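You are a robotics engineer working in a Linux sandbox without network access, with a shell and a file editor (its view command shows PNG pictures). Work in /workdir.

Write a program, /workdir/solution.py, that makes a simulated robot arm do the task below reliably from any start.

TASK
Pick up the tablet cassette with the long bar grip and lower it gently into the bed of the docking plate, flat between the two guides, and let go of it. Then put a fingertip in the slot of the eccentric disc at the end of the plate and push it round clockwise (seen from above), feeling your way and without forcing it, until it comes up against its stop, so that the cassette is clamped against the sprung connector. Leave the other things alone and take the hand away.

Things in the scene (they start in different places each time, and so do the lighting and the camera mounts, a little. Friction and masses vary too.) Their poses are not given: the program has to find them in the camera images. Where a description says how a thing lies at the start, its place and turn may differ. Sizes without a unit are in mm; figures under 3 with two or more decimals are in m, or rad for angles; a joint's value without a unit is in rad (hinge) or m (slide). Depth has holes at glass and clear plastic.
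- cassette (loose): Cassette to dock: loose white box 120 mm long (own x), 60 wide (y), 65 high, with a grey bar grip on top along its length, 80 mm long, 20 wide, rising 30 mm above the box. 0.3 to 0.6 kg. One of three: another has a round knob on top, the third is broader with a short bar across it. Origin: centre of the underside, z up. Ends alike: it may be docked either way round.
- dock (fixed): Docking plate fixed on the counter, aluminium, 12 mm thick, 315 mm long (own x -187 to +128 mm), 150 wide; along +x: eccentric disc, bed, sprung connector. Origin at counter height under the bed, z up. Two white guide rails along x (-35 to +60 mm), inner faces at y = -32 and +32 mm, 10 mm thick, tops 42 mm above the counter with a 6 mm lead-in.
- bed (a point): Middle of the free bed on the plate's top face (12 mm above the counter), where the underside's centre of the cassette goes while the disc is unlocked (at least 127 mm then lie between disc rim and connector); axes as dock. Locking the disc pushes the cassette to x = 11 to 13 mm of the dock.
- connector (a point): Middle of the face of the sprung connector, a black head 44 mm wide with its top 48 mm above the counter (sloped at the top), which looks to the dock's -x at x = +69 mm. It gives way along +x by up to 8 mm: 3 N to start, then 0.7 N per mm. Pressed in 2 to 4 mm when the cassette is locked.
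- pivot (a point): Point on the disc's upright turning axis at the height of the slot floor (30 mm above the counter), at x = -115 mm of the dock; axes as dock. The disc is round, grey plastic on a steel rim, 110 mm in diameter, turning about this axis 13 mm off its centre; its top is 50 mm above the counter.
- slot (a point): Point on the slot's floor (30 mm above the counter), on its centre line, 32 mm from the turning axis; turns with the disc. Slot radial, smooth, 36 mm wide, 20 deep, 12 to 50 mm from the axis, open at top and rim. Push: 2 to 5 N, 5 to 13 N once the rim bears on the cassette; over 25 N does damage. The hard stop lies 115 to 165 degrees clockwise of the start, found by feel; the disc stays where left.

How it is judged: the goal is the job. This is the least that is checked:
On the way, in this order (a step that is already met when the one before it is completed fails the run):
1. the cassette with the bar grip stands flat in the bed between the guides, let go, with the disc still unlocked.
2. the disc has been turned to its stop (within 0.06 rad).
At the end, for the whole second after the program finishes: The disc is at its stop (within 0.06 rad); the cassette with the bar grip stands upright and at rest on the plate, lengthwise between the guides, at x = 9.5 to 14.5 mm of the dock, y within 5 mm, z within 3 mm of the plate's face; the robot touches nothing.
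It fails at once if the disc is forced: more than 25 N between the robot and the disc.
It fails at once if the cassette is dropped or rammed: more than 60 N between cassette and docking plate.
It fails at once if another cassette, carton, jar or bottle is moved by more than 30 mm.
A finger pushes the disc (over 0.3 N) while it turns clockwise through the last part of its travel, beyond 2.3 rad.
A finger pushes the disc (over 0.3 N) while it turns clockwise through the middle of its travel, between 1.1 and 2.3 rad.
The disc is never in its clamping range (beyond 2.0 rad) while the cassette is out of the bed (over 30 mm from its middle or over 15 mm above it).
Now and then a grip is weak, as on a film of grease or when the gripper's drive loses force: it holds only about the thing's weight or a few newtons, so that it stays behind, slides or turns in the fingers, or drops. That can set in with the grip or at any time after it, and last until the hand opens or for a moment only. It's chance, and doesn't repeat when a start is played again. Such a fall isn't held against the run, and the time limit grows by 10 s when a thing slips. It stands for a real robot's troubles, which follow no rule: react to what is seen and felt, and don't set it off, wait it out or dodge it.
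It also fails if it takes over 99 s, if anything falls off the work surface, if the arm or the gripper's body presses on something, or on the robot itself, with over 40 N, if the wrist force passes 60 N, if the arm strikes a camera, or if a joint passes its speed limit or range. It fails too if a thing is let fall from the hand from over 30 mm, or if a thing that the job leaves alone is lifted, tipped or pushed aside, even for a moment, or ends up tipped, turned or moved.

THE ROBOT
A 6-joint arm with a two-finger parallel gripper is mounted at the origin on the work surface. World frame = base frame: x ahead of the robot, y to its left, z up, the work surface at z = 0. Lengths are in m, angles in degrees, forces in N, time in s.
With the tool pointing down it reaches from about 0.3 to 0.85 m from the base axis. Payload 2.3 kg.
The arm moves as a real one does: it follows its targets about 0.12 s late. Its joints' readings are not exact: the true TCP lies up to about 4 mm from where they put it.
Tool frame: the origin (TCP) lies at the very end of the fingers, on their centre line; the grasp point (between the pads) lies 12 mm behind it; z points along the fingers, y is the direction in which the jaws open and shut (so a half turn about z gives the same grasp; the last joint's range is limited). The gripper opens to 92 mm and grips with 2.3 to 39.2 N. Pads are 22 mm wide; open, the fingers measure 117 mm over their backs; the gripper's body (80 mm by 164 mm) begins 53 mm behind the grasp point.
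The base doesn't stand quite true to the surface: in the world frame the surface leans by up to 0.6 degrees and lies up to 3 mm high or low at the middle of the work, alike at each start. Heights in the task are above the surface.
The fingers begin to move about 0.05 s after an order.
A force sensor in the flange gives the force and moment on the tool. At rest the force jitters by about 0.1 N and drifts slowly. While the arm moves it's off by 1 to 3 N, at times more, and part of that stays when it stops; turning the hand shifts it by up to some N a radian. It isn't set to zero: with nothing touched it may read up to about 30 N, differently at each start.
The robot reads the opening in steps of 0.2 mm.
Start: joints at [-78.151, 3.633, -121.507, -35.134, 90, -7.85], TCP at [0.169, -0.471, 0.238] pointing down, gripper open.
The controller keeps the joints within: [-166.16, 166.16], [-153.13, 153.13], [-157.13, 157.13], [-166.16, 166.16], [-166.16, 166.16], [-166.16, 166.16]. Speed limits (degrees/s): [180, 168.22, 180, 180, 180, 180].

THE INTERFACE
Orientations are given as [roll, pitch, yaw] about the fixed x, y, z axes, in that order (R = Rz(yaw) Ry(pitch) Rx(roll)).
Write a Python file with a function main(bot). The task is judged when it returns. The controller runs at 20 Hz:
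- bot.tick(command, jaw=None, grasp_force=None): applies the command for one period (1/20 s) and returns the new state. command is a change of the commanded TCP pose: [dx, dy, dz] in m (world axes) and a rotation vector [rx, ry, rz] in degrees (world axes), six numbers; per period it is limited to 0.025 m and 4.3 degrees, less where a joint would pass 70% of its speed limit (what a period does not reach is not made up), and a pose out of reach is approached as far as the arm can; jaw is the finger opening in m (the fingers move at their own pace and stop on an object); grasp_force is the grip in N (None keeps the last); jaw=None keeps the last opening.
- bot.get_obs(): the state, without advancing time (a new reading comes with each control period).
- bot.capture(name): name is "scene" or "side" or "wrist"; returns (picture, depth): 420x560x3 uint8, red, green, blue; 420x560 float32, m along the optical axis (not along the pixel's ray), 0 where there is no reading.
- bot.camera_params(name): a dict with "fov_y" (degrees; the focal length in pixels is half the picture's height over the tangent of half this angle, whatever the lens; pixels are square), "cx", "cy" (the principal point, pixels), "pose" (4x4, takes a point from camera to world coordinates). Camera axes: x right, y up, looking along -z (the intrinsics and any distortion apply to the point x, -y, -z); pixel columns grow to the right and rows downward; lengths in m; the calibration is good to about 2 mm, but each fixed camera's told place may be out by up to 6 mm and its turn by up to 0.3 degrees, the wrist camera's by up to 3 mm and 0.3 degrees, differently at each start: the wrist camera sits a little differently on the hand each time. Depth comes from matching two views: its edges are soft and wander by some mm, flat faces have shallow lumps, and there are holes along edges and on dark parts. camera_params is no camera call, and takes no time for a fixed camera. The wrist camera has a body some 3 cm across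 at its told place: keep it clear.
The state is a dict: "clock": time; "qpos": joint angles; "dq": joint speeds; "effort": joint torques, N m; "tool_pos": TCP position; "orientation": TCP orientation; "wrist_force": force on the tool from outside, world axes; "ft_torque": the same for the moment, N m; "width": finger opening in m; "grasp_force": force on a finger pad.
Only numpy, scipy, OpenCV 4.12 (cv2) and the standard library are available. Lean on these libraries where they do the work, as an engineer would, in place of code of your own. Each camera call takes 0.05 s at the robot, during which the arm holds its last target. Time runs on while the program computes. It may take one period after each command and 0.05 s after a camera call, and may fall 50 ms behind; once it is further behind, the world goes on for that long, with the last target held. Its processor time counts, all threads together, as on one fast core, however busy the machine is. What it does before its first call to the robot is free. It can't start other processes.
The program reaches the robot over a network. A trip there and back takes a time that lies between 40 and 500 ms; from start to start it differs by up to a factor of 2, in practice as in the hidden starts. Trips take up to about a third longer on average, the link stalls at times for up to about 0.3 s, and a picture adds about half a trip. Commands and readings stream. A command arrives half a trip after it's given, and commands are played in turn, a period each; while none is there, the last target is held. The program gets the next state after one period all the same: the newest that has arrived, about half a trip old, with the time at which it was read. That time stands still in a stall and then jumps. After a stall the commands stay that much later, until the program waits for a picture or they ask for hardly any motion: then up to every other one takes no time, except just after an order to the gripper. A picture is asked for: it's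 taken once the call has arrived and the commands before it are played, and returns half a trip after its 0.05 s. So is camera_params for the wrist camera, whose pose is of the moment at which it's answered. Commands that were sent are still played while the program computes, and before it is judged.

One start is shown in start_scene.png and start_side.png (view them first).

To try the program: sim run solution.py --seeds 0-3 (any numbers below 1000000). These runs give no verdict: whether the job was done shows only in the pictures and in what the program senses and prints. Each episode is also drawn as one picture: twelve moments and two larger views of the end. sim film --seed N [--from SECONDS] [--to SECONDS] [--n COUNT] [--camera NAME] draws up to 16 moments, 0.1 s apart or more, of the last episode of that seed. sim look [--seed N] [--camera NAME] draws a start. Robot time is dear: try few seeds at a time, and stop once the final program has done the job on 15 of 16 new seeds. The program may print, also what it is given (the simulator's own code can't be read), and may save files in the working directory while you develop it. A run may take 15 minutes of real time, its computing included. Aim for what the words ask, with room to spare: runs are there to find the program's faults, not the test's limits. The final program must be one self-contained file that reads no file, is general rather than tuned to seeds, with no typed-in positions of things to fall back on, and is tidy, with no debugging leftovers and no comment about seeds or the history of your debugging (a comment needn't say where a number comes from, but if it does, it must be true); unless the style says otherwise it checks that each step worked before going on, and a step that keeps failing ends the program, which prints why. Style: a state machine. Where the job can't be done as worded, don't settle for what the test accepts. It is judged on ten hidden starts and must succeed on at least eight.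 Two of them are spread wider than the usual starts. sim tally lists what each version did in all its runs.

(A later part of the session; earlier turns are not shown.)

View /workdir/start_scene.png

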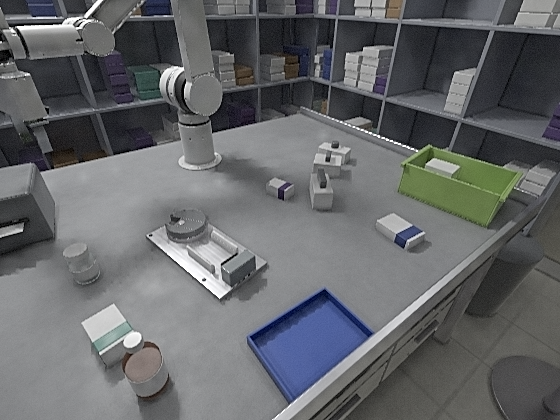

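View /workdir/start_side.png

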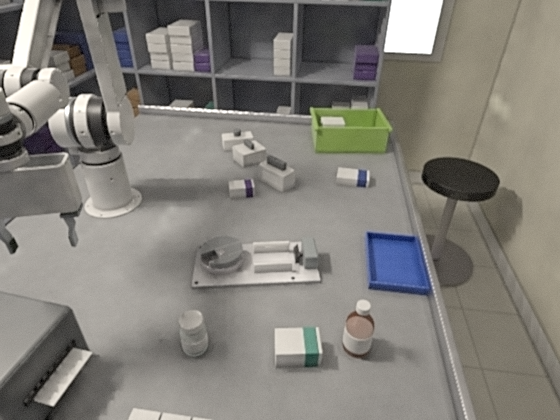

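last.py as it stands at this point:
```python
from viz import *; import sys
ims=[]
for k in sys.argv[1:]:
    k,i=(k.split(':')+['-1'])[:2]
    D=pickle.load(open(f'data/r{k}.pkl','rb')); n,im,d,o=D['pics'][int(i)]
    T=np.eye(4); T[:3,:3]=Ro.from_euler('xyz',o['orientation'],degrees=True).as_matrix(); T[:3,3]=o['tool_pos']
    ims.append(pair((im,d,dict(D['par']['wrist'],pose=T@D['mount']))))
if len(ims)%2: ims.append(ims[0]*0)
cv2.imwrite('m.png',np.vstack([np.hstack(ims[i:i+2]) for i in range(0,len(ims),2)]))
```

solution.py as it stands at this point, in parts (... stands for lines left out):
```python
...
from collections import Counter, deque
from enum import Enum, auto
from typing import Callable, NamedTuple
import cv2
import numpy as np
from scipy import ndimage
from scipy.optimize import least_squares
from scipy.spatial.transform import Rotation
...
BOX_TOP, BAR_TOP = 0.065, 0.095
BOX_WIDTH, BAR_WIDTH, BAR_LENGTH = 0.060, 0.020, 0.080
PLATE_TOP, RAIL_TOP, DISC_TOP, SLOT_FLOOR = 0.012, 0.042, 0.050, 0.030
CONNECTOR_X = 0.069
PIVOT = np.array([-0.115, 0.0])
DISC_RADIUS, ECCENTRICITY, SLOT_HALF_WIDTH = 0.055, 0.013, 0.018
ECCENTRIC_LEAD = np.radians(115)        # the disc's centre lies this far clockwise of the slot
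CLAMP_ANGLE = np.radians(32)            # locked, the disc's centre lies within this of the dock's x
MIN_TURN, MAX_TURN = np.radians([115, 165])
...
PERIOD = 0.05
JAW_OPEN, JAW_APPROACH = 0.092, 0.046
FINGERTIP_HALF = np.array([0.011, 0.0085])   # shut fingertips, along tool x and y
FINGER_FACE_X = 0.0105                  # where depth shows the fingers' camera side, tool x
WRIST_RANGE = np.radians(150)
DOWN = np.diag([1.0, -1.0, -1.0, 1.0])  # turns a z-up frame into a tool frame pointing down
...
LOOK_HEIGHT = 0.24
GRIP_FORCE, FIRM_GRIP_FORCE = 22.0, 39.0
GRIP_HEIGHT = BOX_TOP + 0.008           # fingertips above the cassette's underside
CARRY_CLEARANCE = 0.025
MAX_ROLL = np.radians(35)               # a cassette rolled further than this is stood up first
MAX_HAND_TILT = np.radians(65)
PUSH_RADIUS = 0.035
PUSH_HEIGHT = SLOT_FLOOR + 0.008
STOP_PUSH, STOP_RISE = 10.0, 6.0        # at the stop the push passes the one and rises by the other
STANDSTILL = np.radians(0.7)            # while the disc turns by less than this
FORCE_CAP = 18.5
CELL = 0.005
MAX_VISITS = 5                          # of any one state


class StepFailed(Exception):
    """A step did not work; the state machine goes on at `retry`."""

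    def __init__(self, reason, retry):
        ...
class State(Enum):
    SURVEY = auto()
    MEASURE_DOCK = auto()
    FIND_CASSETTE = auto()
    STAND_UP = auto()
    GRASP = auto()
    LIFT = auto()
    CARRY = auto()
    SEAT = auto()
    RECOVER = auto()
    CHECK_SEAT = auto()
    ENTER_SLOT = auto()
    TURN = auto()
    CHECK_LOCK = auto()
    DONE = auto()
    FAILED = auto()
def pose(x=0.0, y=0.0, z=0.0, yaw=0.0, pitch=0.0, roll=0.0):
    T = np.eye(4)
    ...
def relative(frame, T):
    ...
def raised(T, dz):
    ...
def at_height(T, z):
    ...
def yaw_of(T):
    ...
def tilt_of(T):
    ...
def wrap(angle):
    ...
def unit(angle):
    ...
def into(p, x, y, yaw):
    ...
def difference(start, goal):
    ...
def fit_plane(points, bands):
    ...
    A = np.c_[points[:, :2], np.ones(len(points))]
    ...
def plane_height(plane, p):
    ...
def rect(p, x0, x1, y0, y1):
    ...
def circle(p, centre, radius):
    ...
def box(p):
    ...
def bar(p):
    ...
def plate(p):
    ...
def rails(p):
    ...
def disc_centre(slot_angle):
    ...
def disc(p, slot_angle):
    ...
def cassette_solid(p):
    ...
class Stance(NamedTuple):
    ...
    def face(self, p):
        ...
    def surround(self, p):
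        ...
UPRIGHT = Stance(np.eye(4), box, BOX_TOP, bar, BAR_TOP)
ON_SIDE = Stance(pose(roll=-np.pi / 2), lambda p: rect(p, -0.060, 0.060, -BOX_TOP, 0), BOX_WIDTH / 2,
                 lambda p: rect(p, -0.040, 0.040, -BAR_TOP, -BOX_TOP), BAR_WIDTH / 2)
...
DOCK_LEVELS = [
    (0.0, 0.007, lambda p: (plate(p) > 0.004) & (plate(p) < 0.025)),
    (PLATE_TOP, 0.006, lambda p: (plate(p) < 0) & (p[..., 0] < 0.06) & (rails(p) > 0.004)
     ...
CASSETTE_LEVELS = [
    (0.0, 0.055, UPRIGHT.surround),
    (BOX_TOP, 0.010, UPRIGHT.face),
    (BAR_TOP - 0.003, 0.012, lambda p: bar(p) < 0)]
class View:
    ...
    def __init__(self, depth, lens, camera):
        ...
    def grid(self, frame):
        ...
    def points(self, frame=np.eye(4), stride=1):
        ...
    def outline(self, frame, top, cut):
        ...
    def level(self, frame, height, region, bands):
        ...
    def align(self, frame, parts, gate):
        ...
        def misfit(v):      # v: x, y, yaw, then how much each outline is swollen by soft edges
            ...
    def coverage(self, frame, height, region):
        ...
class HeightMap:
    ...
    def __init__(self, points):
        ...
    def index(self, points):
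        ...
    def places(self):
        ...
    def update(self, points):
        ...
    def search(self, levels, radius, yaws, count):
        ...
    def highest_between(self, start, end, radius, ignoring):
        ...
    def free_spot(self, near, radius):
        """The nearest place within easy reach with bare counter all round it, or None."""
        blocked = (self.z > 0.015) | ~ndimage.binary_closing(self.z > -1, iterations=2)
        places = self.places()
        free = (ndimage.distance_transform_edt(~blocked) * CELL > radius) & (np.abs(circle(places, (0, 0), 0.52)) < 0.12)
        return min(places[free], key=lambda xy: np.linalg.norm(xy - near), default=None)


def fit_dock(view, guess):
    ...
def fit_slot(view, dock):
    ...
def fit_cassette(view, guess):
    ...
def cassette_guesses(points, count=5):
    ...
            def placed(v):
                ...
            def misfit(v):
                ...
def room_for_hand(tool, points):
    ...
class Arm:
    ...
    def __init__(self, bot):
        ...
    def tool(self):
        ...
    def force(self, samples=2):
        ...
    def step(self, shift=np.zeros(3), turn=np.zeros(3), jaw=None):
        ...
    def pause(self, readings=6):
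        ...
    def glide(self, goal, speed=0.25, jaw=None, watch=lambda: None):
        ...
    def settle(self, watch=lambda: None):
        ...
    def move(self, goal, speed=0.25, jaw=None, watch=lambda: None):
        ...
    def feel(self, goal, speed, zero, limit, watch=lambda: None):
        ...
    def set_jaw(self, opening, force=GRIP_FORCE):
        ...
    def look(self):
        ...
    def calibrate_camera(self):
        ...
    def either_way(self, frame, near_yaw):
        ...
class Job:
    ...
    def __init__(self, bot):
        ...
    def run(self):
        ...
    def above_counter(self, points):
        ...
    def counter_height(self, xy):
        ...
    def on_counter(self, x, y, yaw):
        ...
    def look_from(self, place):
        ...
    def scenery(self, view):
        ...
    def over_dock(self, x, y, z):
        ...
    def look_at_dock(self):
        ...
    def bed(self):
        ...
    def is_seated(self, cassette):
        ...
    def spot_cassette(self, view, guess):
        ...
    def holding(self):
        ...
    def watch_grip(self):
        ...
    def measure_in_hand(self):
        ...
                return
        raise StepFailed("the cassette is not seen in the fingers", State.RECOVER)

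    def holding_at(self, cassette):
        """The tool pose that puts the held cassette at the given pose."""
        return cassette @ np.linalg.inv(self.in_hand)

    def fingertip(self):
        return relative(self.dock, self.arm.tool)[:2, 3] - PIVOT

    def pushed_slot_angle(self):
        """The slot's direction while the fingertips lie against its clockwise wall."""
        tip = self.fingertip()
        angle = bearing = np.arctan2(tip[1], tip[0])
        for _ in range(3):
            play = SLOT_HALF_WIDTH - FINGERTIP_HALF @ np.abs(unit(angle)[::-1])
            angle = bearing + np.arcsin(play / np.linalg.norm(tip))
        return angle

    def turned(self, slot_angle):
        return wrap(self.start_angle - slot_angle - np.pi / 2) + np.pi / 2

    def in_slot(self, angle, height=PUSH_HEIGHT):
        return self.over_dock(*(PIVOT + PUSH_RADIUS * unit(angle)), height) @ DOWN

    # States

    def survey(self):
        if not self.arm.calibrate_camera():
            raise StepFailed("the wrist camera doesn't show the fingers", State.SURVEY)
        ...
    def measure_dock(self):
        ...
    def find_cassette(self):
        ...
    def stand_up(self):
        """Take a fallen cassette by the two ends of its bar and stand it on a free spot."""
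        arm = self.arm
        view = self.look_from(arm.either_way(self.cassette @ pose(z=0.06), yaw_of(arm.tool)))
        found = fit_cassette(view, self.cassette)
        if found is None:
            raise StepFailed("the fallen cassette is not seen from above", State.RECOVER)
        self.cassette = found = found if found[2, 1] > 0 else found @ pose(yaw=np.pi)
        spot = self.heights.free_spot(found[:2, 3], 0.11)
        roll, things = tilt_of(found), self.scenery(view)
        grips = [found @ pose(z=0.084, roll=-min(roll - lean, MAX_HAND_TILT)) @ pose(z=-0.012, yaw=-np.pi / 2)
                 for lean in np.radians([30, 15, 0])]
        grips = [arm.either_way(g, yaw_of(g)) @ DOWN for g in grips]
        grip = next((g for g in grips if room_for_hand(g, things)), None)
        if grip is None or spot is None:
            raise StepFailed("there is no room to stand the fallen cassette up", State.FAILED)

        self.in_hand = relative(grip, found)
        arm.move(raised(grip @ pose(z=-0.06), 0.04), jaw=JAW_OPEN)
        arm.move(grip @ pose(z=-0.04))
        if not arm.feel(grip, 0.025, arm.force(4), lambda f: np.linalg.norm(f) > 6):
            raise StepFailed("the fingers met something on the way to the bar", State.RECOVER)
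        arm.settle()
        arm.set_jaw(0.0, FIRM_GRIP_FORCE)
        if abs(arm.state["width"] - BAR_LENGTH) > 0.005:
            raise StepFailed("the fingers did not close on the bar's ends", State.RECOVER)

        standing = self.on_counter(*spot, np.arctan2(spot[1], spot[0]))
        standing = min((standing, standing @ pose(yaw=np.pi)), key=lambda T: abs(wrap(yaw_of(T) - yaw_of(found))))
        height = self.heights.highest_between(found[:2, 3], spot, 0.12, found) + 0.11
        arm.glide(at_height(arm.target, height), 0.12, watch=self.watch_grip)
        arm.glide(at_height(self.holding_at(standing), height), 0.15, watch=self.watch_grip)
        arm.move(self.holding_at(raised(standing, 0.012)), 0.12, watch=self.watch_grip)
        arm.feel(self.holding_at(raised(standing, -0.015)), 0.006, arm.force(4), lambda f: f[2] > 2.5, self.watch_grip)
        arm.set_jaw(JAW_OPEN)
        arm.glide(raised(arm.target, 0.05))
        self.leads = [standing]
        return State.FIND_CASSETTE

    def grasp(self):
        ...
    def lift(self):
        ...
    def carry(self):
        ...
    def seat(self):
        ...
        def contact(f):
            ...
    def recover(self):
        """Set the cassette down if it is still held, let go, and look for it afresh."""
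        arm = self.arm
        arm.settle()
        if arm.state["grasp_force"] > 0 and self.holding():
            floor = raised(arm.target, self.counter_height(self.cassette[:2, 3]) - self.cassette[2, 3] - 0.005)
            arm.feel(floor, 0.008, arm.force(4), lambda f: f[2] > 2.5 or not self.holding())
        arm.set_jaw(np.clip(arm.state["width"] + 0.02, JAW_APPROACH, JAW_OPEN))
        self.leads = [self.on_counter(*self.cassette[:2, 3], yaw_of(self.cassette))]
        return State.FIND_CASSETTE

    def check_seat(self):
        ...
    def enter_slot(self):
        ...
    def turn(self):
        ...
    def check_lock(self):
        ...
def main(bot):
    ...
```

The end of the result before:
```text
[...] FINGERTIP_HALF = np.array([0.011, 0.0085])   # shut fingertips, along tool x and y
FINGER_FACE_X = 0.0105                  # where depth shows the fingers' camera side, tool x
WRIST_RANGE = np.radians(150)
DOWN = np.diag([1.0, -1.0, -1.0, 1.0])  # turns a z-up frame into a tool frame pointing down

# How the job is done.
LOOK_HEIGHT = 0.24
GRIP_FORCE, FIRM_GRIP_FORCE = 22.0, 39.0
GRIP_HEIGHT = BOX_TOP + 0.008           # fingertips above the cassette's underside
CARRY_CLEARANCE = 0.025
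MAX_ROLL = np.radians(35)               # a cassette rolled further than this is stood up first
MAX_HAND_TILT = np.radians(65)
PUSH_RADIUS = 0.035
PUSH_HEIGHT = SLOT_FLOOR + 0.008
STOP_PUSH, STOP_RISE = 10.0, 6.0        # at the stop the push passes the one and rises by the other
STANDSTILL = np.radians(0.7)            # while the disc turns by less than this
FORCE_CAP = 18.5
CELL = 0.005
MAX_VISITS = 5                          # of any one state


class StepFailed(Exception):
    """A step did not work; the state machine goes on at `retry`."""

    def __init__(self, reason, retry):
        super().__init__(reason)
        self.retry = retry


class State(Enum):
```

```bash
cd /workdir; python3 - <<'E'
s=open('solution.py').read()
def sub(a,b):
    global s
    assert s.count(a)==1,a; s=s.replace(a,b)
sub("""        free = (ndimage.distance_transform_edt(~blocked) * CELL > radius) & (np.abs(circle(places, (0, 0), 0.52)) < 0.12)
""","""        reach = np.linalg.norm(places, axis=-1)
        free = (ndimage.distance_transform_edt(~blocked) * CELL > radius) & (reach > 0.40) & (reach < 0.64)
""")
sub("""        self.leads = [self.on_counter(*self.cassette[:2, 3], yaw_of(self.cassette))]
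""","""        lost = self.on_counter(*self.cassette[:2, 3], yaw_of(self.cassette))
        self.leads = [lost @ pose(x=ahead) for ahead in (0, 0.1, -0.1)]
""")
sub("MAX_VISITS = 5","MAX_VISITS = 6")
sub("""STOP_PUSH, STOP_RISE = 10.0, 6.0        # at the stop the push passes the one and rises by the other
STANDSTILL = np.radians(0.7)            # while the disc turns by less than this
FORCE_CAP = 18.5
CELL = 0.005
""","""STOP_PUSH = 10.0                        # the stop: a push of at least this ...
STOP_RISE = 6.0                         # ... that has risen by this much ...
STANDSTILL = np.radians(0.7)            # ... while the disc turned by less than this
FORCE_CAP = 18.5                        # pushing ends at this force in any case
CELL = 0.005                            # of the height map
""")
sub("""    def fingertip(self):
        return relative(self.dock, self.arm.tool)[:2, 3] - PIVOT

""","")
sub("        tip = self.fingertip()\n","        tip = relative(self.dock, self.arm.tool)[:2, 3] - PIVOT\n")
sub("    def turned(self, slot_angle):\n",'    def turned(self, slot_angle):\n        """How far clockwise of its start the slot lies."""\n')
sub("    def in_slot(self, angle, height=PUSH_HEIGHT):\n",'    def in_slot(self, angle, height=PUSH_HEIGHT):\n        """The tool pose for the fingertips on their circle round the pivot."""\n')
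for name,doc in dict(survey="Map the counter with the fixed cameras and pick out the dock and likely cassettes.",
 measure_dock="Get the exact pose of the dock and the slot's direction.",
 find_cassette="Look at the likeliest place for the cassette and decide what it needs.",
 grasp="Take a close look, then grip the bar across its middle.",
 lift="Lift a little and see that the cassette came along.",
 carry="Go over the bed, no higher than the things on the way require.",
 seat="Lower the cassette between the guides until it touches the plate, and let go.",
 check_seat="See that the cassette stands in the bed, and where the slot is.",
 enter_slot="Shut the fingers and ease their tips down into the slot.",
 check_lock="Take the hand away and see that the disc is round and the cassette clamped.").items():
    sub(f"    def {name}(self):\n",f'    def {name}(self):\n        """{doc}"""\n')
sub("        grips = [found @ pose(z=0.084","        # The hand's tilt is shared between picking up and setting down, as far as there is room.\n        grips = [found @ pose(z=0.084")
open('solution.py','w').write(s)
E
python3 -c "
import pickle,numpy as np
np.set_printoptions(suppress=True,precision=1,linewidth=220)
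for k in (3,4,5,7):
    T=pickle.load(open(f'data/r{k}.pkl','rb'))['ticks']; F=np.array([t[2]['wrist_force'] for t in T]); z=np.array([t[2]['tool_pos'][2] for t in T])
    e=np.flatnonzero(z<.055)[-1]; print(np.linalg.norm(F[e-34:e+2]-F[e:e+3].mean(0),axis=1))
"; sim run solution.py --seeds 100-107
```

```text
[ 5.8  5.5  5.6  5.5  7.   8.1  8.4  9.3 10.1 10.4 11.1 11.9 12.3 13.  13.3 14.  14.3 14.5 11.9  5.4  2.1  0.4  0.4  0.7  0.7  0.5  0.8  0.8  1.   1.3  1.1  1.   0.4  0.5  0.3  0.4]
[ 6.1  5.9  5.9  6.   6.   5.7  6.7  8.7 10.1 10.8 11.1 12.3 12.7 13.9 14.4 14.9 15.7 15.9 15.2  9.1  1.8  0.5  1.   0.1  0.7  1.   0.8  1.1  1.1  0.9  0.9  1.1  1.2  0.5  0.2  0.3]
[ 4.8  5.7  5.2  5.   5.2  6.5  7.7  8.5  9.5 10.5 10.9 11.4 11.7 12.5 13.  13.4 14.3 14.4 14.8 13.1  6.8  3.   0.7  0.5  0.9  1.1  1.1  1.   1.2  1.1  1.2  1.6  1.3  1.1  0.5  0.4]
[ 8.   8.3  8.3  8.2  8.2  8.1  9.9 10.6 11.5 12.4 12.9 14.  14.4 15.5 16.6 16.2 16.9 17.6 18.  17.5 17.3 13.4  7.   2.3  0.9  0.6  0.5  0.8  0.3  0.8  0.6  0.8  1.7  0.5  0.8  0.4]
seed 100: ran (57.48 s, 1.23 s of it while the program computed)
  peaks (forces smoothed over 0.04 s; joint_speed as a share of its limit): {'wrist_N': 16.4, 'joint_speed': 0.38}
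  printed:
      0.0 s  SURVEY
      0.2 s  MEASURE_DOCK
      5.5 s  FIND_CASSETTE
      9.3 s  GRASP
     13.3 s  LIFT
     14.6 s  CARRY
     18.0 s  SEAT
     26.9 s  CHECK_SEAT
     29.1 s  ENTER_SLOT
     36.9 s  TURN
             felt: stop after 160 degrees, at 13.6 N
     53.5 s  CHECK_LOCK
             seen: disc turned by 157 degrees, cassette at x = 13.3 mm
    Done: the cassette is docked and clamped.
seed 101: ran (62.14 s, 1.23 s of it while the program computed)
  peaks (forces smoothed over 0.04 s; joint_speed as a share of its limit): {'wrist_N': 14.04, 'joint_speed': 0.47}
  printed:
      0.0 s  SURVEY
      0.2 s  MEASURE_DOCK
      3.5 s  FIND_CASSETTE
      8.1 s  GRASP
     12.1 s  LIFT
     13.2 s  CARRY
     17.8 s  SEAT
     27.0 s  CHECK_SEAT
     29.4 s  ENTER_SLOT
     37.2 s  TURN
             felt: stop after 156 degrees, at 10.7 N
     58.3 s  CHECK_LOCK
             seen: disc turned by 154 degrees, cassette at x = 12.8 mm
    Done: the cassette is docked and clamped.
seed 102: ran (59.17 s, 1.23 s of it while the program computed)
  peaks (forces smoothed over 0.04 s; joint_speed as a share of its limit): {'wrist_N': 17.28, 'joint_speed': 0.38}
  printed:
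      0.0 s  SURVEY
      0.2 s  MEASURE_DOCK
      3.4 s  FIND_CASSETTE
      7.8 s  GRASP
     11.8 s  LIFT
     13.1 s  CARRY
     17.4 s  SEAT
     26.3 s  CHECK_SEAT
     28.6 s  ENTER_SLOT
     36.5 s  TURN
             felt: stop after 143 degrees, at 13.0 N
     55.2 s  CHECK_LOCK
             seen: disc turned by 143 degrees, cassette at x = 13.3 mm
    Done: the cassette is docked and clamped.
seed 103: ran (60.56 s, 1.25 s of it while the program computed)
  peaks (forces smoothed over 0.04 s; joint_speed as a share of its limit): {'wrist_N': 15.38, 'joint_speed': 0.68}
  printed:
      0.0 s  SURVEY
      0.2 s  MEASURE_DOCK
      3.6 s  FIND_CASSETTE
      8.2 s  GRASP
     12.2 s  LIFT
     13.4 s  CARRY
     18.0 s  SEAT
     26.7 s  CHECK_SEAT
     28.9 s  ENTER_SLOT
     36.7 s  TURN
             felt: stop after 165 degrees, at 12.7 N
     56.7 s  CHECK_LOCK
             seen: disc turned by 165 degrees, cassette at x = 12.4 mm
    Done: the cassette is docked and clamped.
seed 104: ran (52.53 s, 1.19 s of it while the program computed)
  peaks (forces smoothed over 0.04 s; joint_speed as a share of its limit): {'wrist_N': 13.96, 'joint_speed': 0.35}
  printed:
      0.0 s  SURVEY
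      0.2 s  MEASURE_DOCK
      5.0 s  FIND_CASSETTE
      6.8 s  GRASP
     10.7 s  LIFT
     11.8 s  CARRY
     14.0 s  SEAT
     23.1 s  CHECK_SEAT
     25.3 s  ENTER_SLOT
     33.2 s  TURN
             felt: stop after 129 degrees, at 10.5 N
     48.7 s  CHECK_LOCK
             seen: disc turned by 127 degrees, cassette at x = 13.1 mm
    Done: the cassette is docked and clamped.
seed 105: ran (51.08 s, 1.19 s of it while the program computed)
  peaks (forces smoothed over 0.04 s; joint_speed as a share of its limit): {'wrist_N': 16.92, 'joint_speed': 0.36}
  printed:
      0.0 s  SURVEY
      0.2 s  MEASURE_DOCK
      3.4 s  FIND_CASSETTE
      5.1 s  GRASP
      9.1 s  LIFT
     10.2 s  CARRY
     12.4 s  SEAT
     20.4 s  CHECK_SEAT
     22.6 s  ENTER_SLOT
     30.6 s  TURN
             felt: stop after 135 degrees, at 11.5 N
     47.1 s  CHECK_LOCK
             seen: disc turned by 134 degrees, cassette at x = 12.1 mm
    Done: the cassette is docked and clamped.
seed 106: ran (61.27 s, 1.23 s of it while the program computed)
  peaks (forces smoothed over 0.04 s; joint_speed as a share of its limit): {'wrist_N': 16.39, 'joint_speed': 0.35}
  printed:
      0.0 s  SURVEY
      0.2 s  MEASURE_DOCK
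      5.3 s  FIND_CASSETTE
      8.0 s  GRASP
     11.9 s  LIFT
     13.2 s  CARRY
     16.5 s  SEAT
     24.7 s  CHECK_SEAT
     27.0 s  ENTER_SLOT
     35.0 s  TURN
             felt: stop after 159 degrees, at 12.0 N
     57.3 s  CHECK_LOCK
             seen: disc turned by 158 degrees, cassette at x = 12.2 mm
    Done: the cassette is docked and clamped.
seed 107: ran (50.87 s, 1.23 s of it while the program computed)
  peaks (forces smoothed over 0.04 s; joint_speed as a share of its limit): {'wrist_N': 16.65, 'joint_speed': 0.33}
  printed:
      0.0 s  SURVEY
      0.2 s  MEASURE_DOCK
      3.7 s  FIND_CASSETTE
      5.6 s  GRASP
      9.6 s  LIFT
     10.8 s  CARRY
     13.5 s  SEAT
     22.2 s  CHECK_SEAT
     24.4 s  ENTER_SLOT
     32.2 s  TURN
             felt: stop after 138 degrees, at 13.4 N
     47.0 s  CHECK_LOCK
             seen: disc turned by 138 degrees, cassette at x = 12.2 mm
    Done: the cassette is docked and clamped.
seed 100 drawn, picture: /workdir/pics/film_30_100.png
seed 101 drawn, picture: /workdir/pics/film_30_101.png
seed 102 drawn, picture: /workdir/pics/film_30_102.png
seed 103 drawn, picture: /workdir/pics/film_30_103.png
seed 104 drawn, picture: /workdir/pics/film_30_104.png
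seed 105 drawn, picture: /workdir/pics/film_30_105.png
seed 106 drawn, picture: /workdir/pics/film_30_106.png
seed 107 drawn, picture: /workdir/pics/film_30_107.png
8 run
```

```bash
cd /workdir; sim run solution.py --seeds 108-115 | grep -v ' s  \(SURVEY\|MEASURE\|GRASP\|LIFT\|CARRY\|SEAT\|CHECK\|ENTER\|TURN\)'; python3 -c "
import cv2,glob,numpy as np
I=[]
for s in range(100,116):
    im=cv2.imread(sorted(glob.glob(f'pics/film_*_{s}.png'))[-1])[675:]
    I.append(np.hstack([im[:,190:440],im[60:,700:1150][np.r_[0:390,389*np.ones(60,int)]][:,40:]]))
cv2.imwrite('m.png',np.vstack([np.hstack(I[i:i+4]) for i in range(0,16,4)]))"; sim tally
```

View /workdir/m.png

```text
seed 108: ran (54.18 s, 1.2 s of it while the program computed)
  peaks (forces smoothed over 0.04 s; joint_speed as a share of its limit): {'wrist_N': 17.72, 'joint_speed': 0.4}
  printed:
      5.2 s  FIND_CASSETTE
             felt: stop after 151 degrees, at 13.9 N
             seen: disc turned by 151 degrees, cassette at x = 12.8 mm
    Done: the cassette is docked and clamped.
seed 109: ran (61.21 s, 1.41 s of it while the program computed)
  peaks (forces smoothed over 0.04 s; joint_speed as a share of its limit): {'wrist_N': 12.97, 'joint_speed': 0.38}
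  printed:
      5.5 s  FIND_CASSETTE
             LIFT failed: the cassette slips in the fingers
     12.8 s  RECOVER
     13.9 s  FIND_CASSETTE
             felt: stop after 130 degrees, at 10.6 N
             seen: disc turned by 128 degrees, cassette at x = 13.3 mm
    Done: the cassette is docked and clamped.
seed 110: ran (53.68 s, 1.22 s of it while the program computed)
  peaks (forces smoothed over 0.04 s; joint_speed as a share of its limit): {'wrist_N': 15.87, 'joint_speed': 0.7}
  printed:
      3.6 s  FIND_CASSETTE
             felt: stop after 117 degrees, at 12.4 N
             seen: disc turned by 120 degrees, cassette at x = 11.8 mm
    Done: the cassette is docked and clamped.
seed 111: ran (55.04 s, 1.21 s of it while the program computed)
  peaks (forces smoothed over 0.04 s; joint_speed as a share of its limit): {'wrist_N': 16.82, 'joint_speed': 0.66}
  printed:
      3.9 s  FIND_CASSETTE
             felt: stop after 143 degrees, at 14.1 N
             seen: disc turned by 142 degrees, cassette at x = 11.7 mm
    Done: the cassette is docked and clamped.
seed 112: ran (56.76 s, 1.12 s of it while the program computed)
  peaks (forces smoothed over 0.04 s; joint_speed as a share of its limit): {'wrist_N': 13.95, 'joint_speed': 0.42}
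  printed:
      5.4 s  FIND_CASSETTE
             felt: stop after 140 degrees, at 10.2 N
             seen: disc turned by 139 degrees, cassette at x = 12.4 mm
    Done: the cassette is docked and clamped.
seed 113: ran (50.33 s, 1.18 s of it while the program computed)
  peaks (forces smoothed over 0.04 s; joint_speed as a share of its limit): {'wrist_N': 14.59, 'joint_speed': 0.35}
  printed:
      5.3 s  FIND_CASSETTE
             felt: stop after 119 degrees, at 11.4 N
             seen: disc turned by 118 degrees, cassette at x = 12.7 mm
    Done: the cassette is docked and clamped.
seed 114: ran (51.3 s, 1.27 s of it while the program computed)
  peaks (forces smoothed over 0.04 s; joint_speed as a share of its limit): {'wrist_N': 13.06, 'joint_speed': 0.7}
  printed:
      3.7 s  FIND_CASSETTE
             felt: stop after 124 degrees, at 10.2 N
             seen: disc turned by 125 degrees, cassette at x = 12.4 mm
    Done: the cassette is docked and clamped.
seed 115: ran (49.15 s, 1.2 s of it while the program computed)
  peaks (forces smoothed over 0.04 s; joint_speed as a share of its limit): {'wrist_N': 14.43, 'joint_speed': 0.35}
  printed:
      4.0 s  FIND_CASSETTE
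             felt: stop after 123 degrees, at 10.3 N
             seen: disc turned by 124 degrees, cassette at x = 12.8 mm
    Done: the cassette is docked and clamped.
seed 108 drawn, picture: /workdir/pics/film_38_108.png
seed 109 drawn, picture: /workdir/pics/film_38_109.png
seed 110 drawn, picture: /workdir/pics/film_38_110.png
seed 111 drawn, picture: /workdir/pics/film_38_111.png
seed 112 drawn, picture: /workdir/pics/film_38_112.png
seed 113 drawn, picture: /workdir/pics/film_38_113.png
seed 114 drawn, picture: /workdir/pics/film_38_114.png
seed 115 drawn, picture: /workdir/pics/film_38_115.png
8 run
version 1, probe.py: 1 runs, on seeds 1; peak wrist force 1 N, highest fall 0 mm, largest shift of a thing to be left alone 0 mm
version 2, probe.py: 1 runs, on seeds 2; peak wrist force 54 N, highest fall 0 mm, largest shift of a thing to be left alone 0 mm
version 3, dev.py: 7 runs, on seeds 1-7; peak wrist force 19 N, highest fall 0 mm, largest shift of a thing to be left alone 0 mm
version 4, drop.py: 10 runs, on seeds 8-13; peak wrist force 8 N, highest fall 56 mm, largest shift of a thing to be left alone 16 mm
version 5, weak.py: 3 runs, on seeds 14-16; peak wrist force 18 N, highest fall 42 mm, largest shift of a thing to be left alone 0 mm
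version 6, solution.py as it stands: 16 runs, on seeds 100-115; peak wrist force 18 N, highest fall 0 mm, largest shift of a thing to be left alone 0 mm
```

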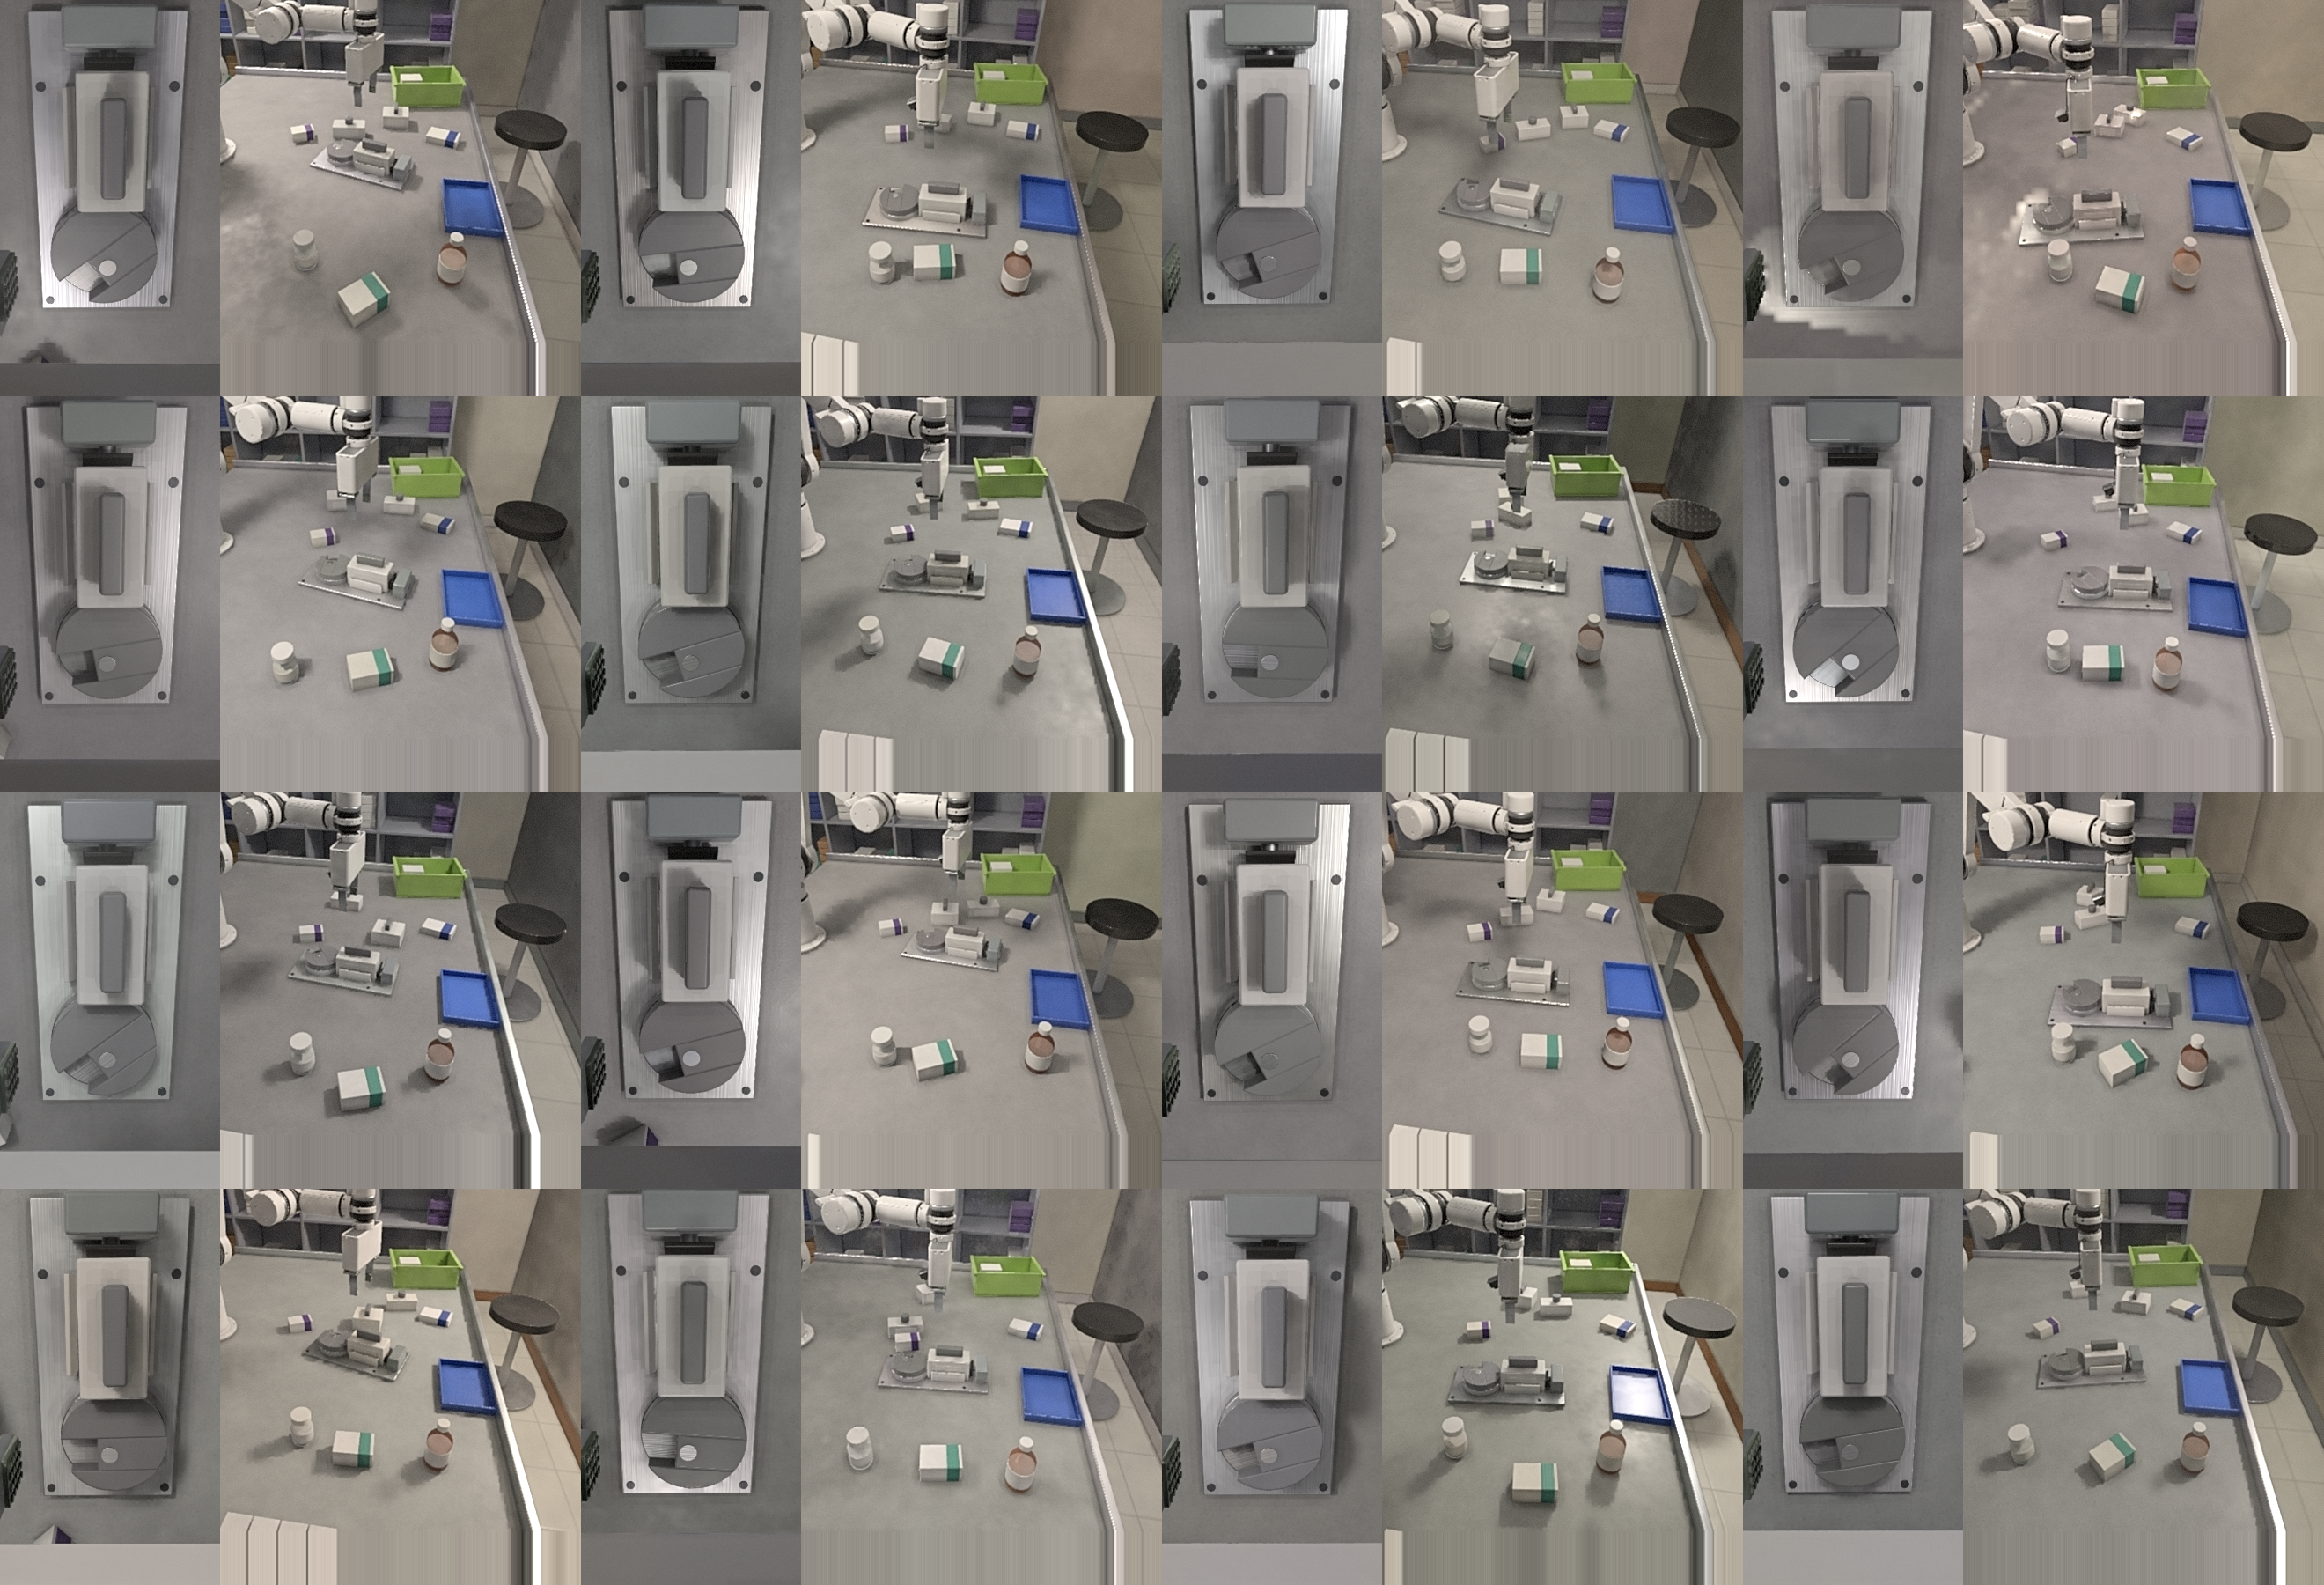

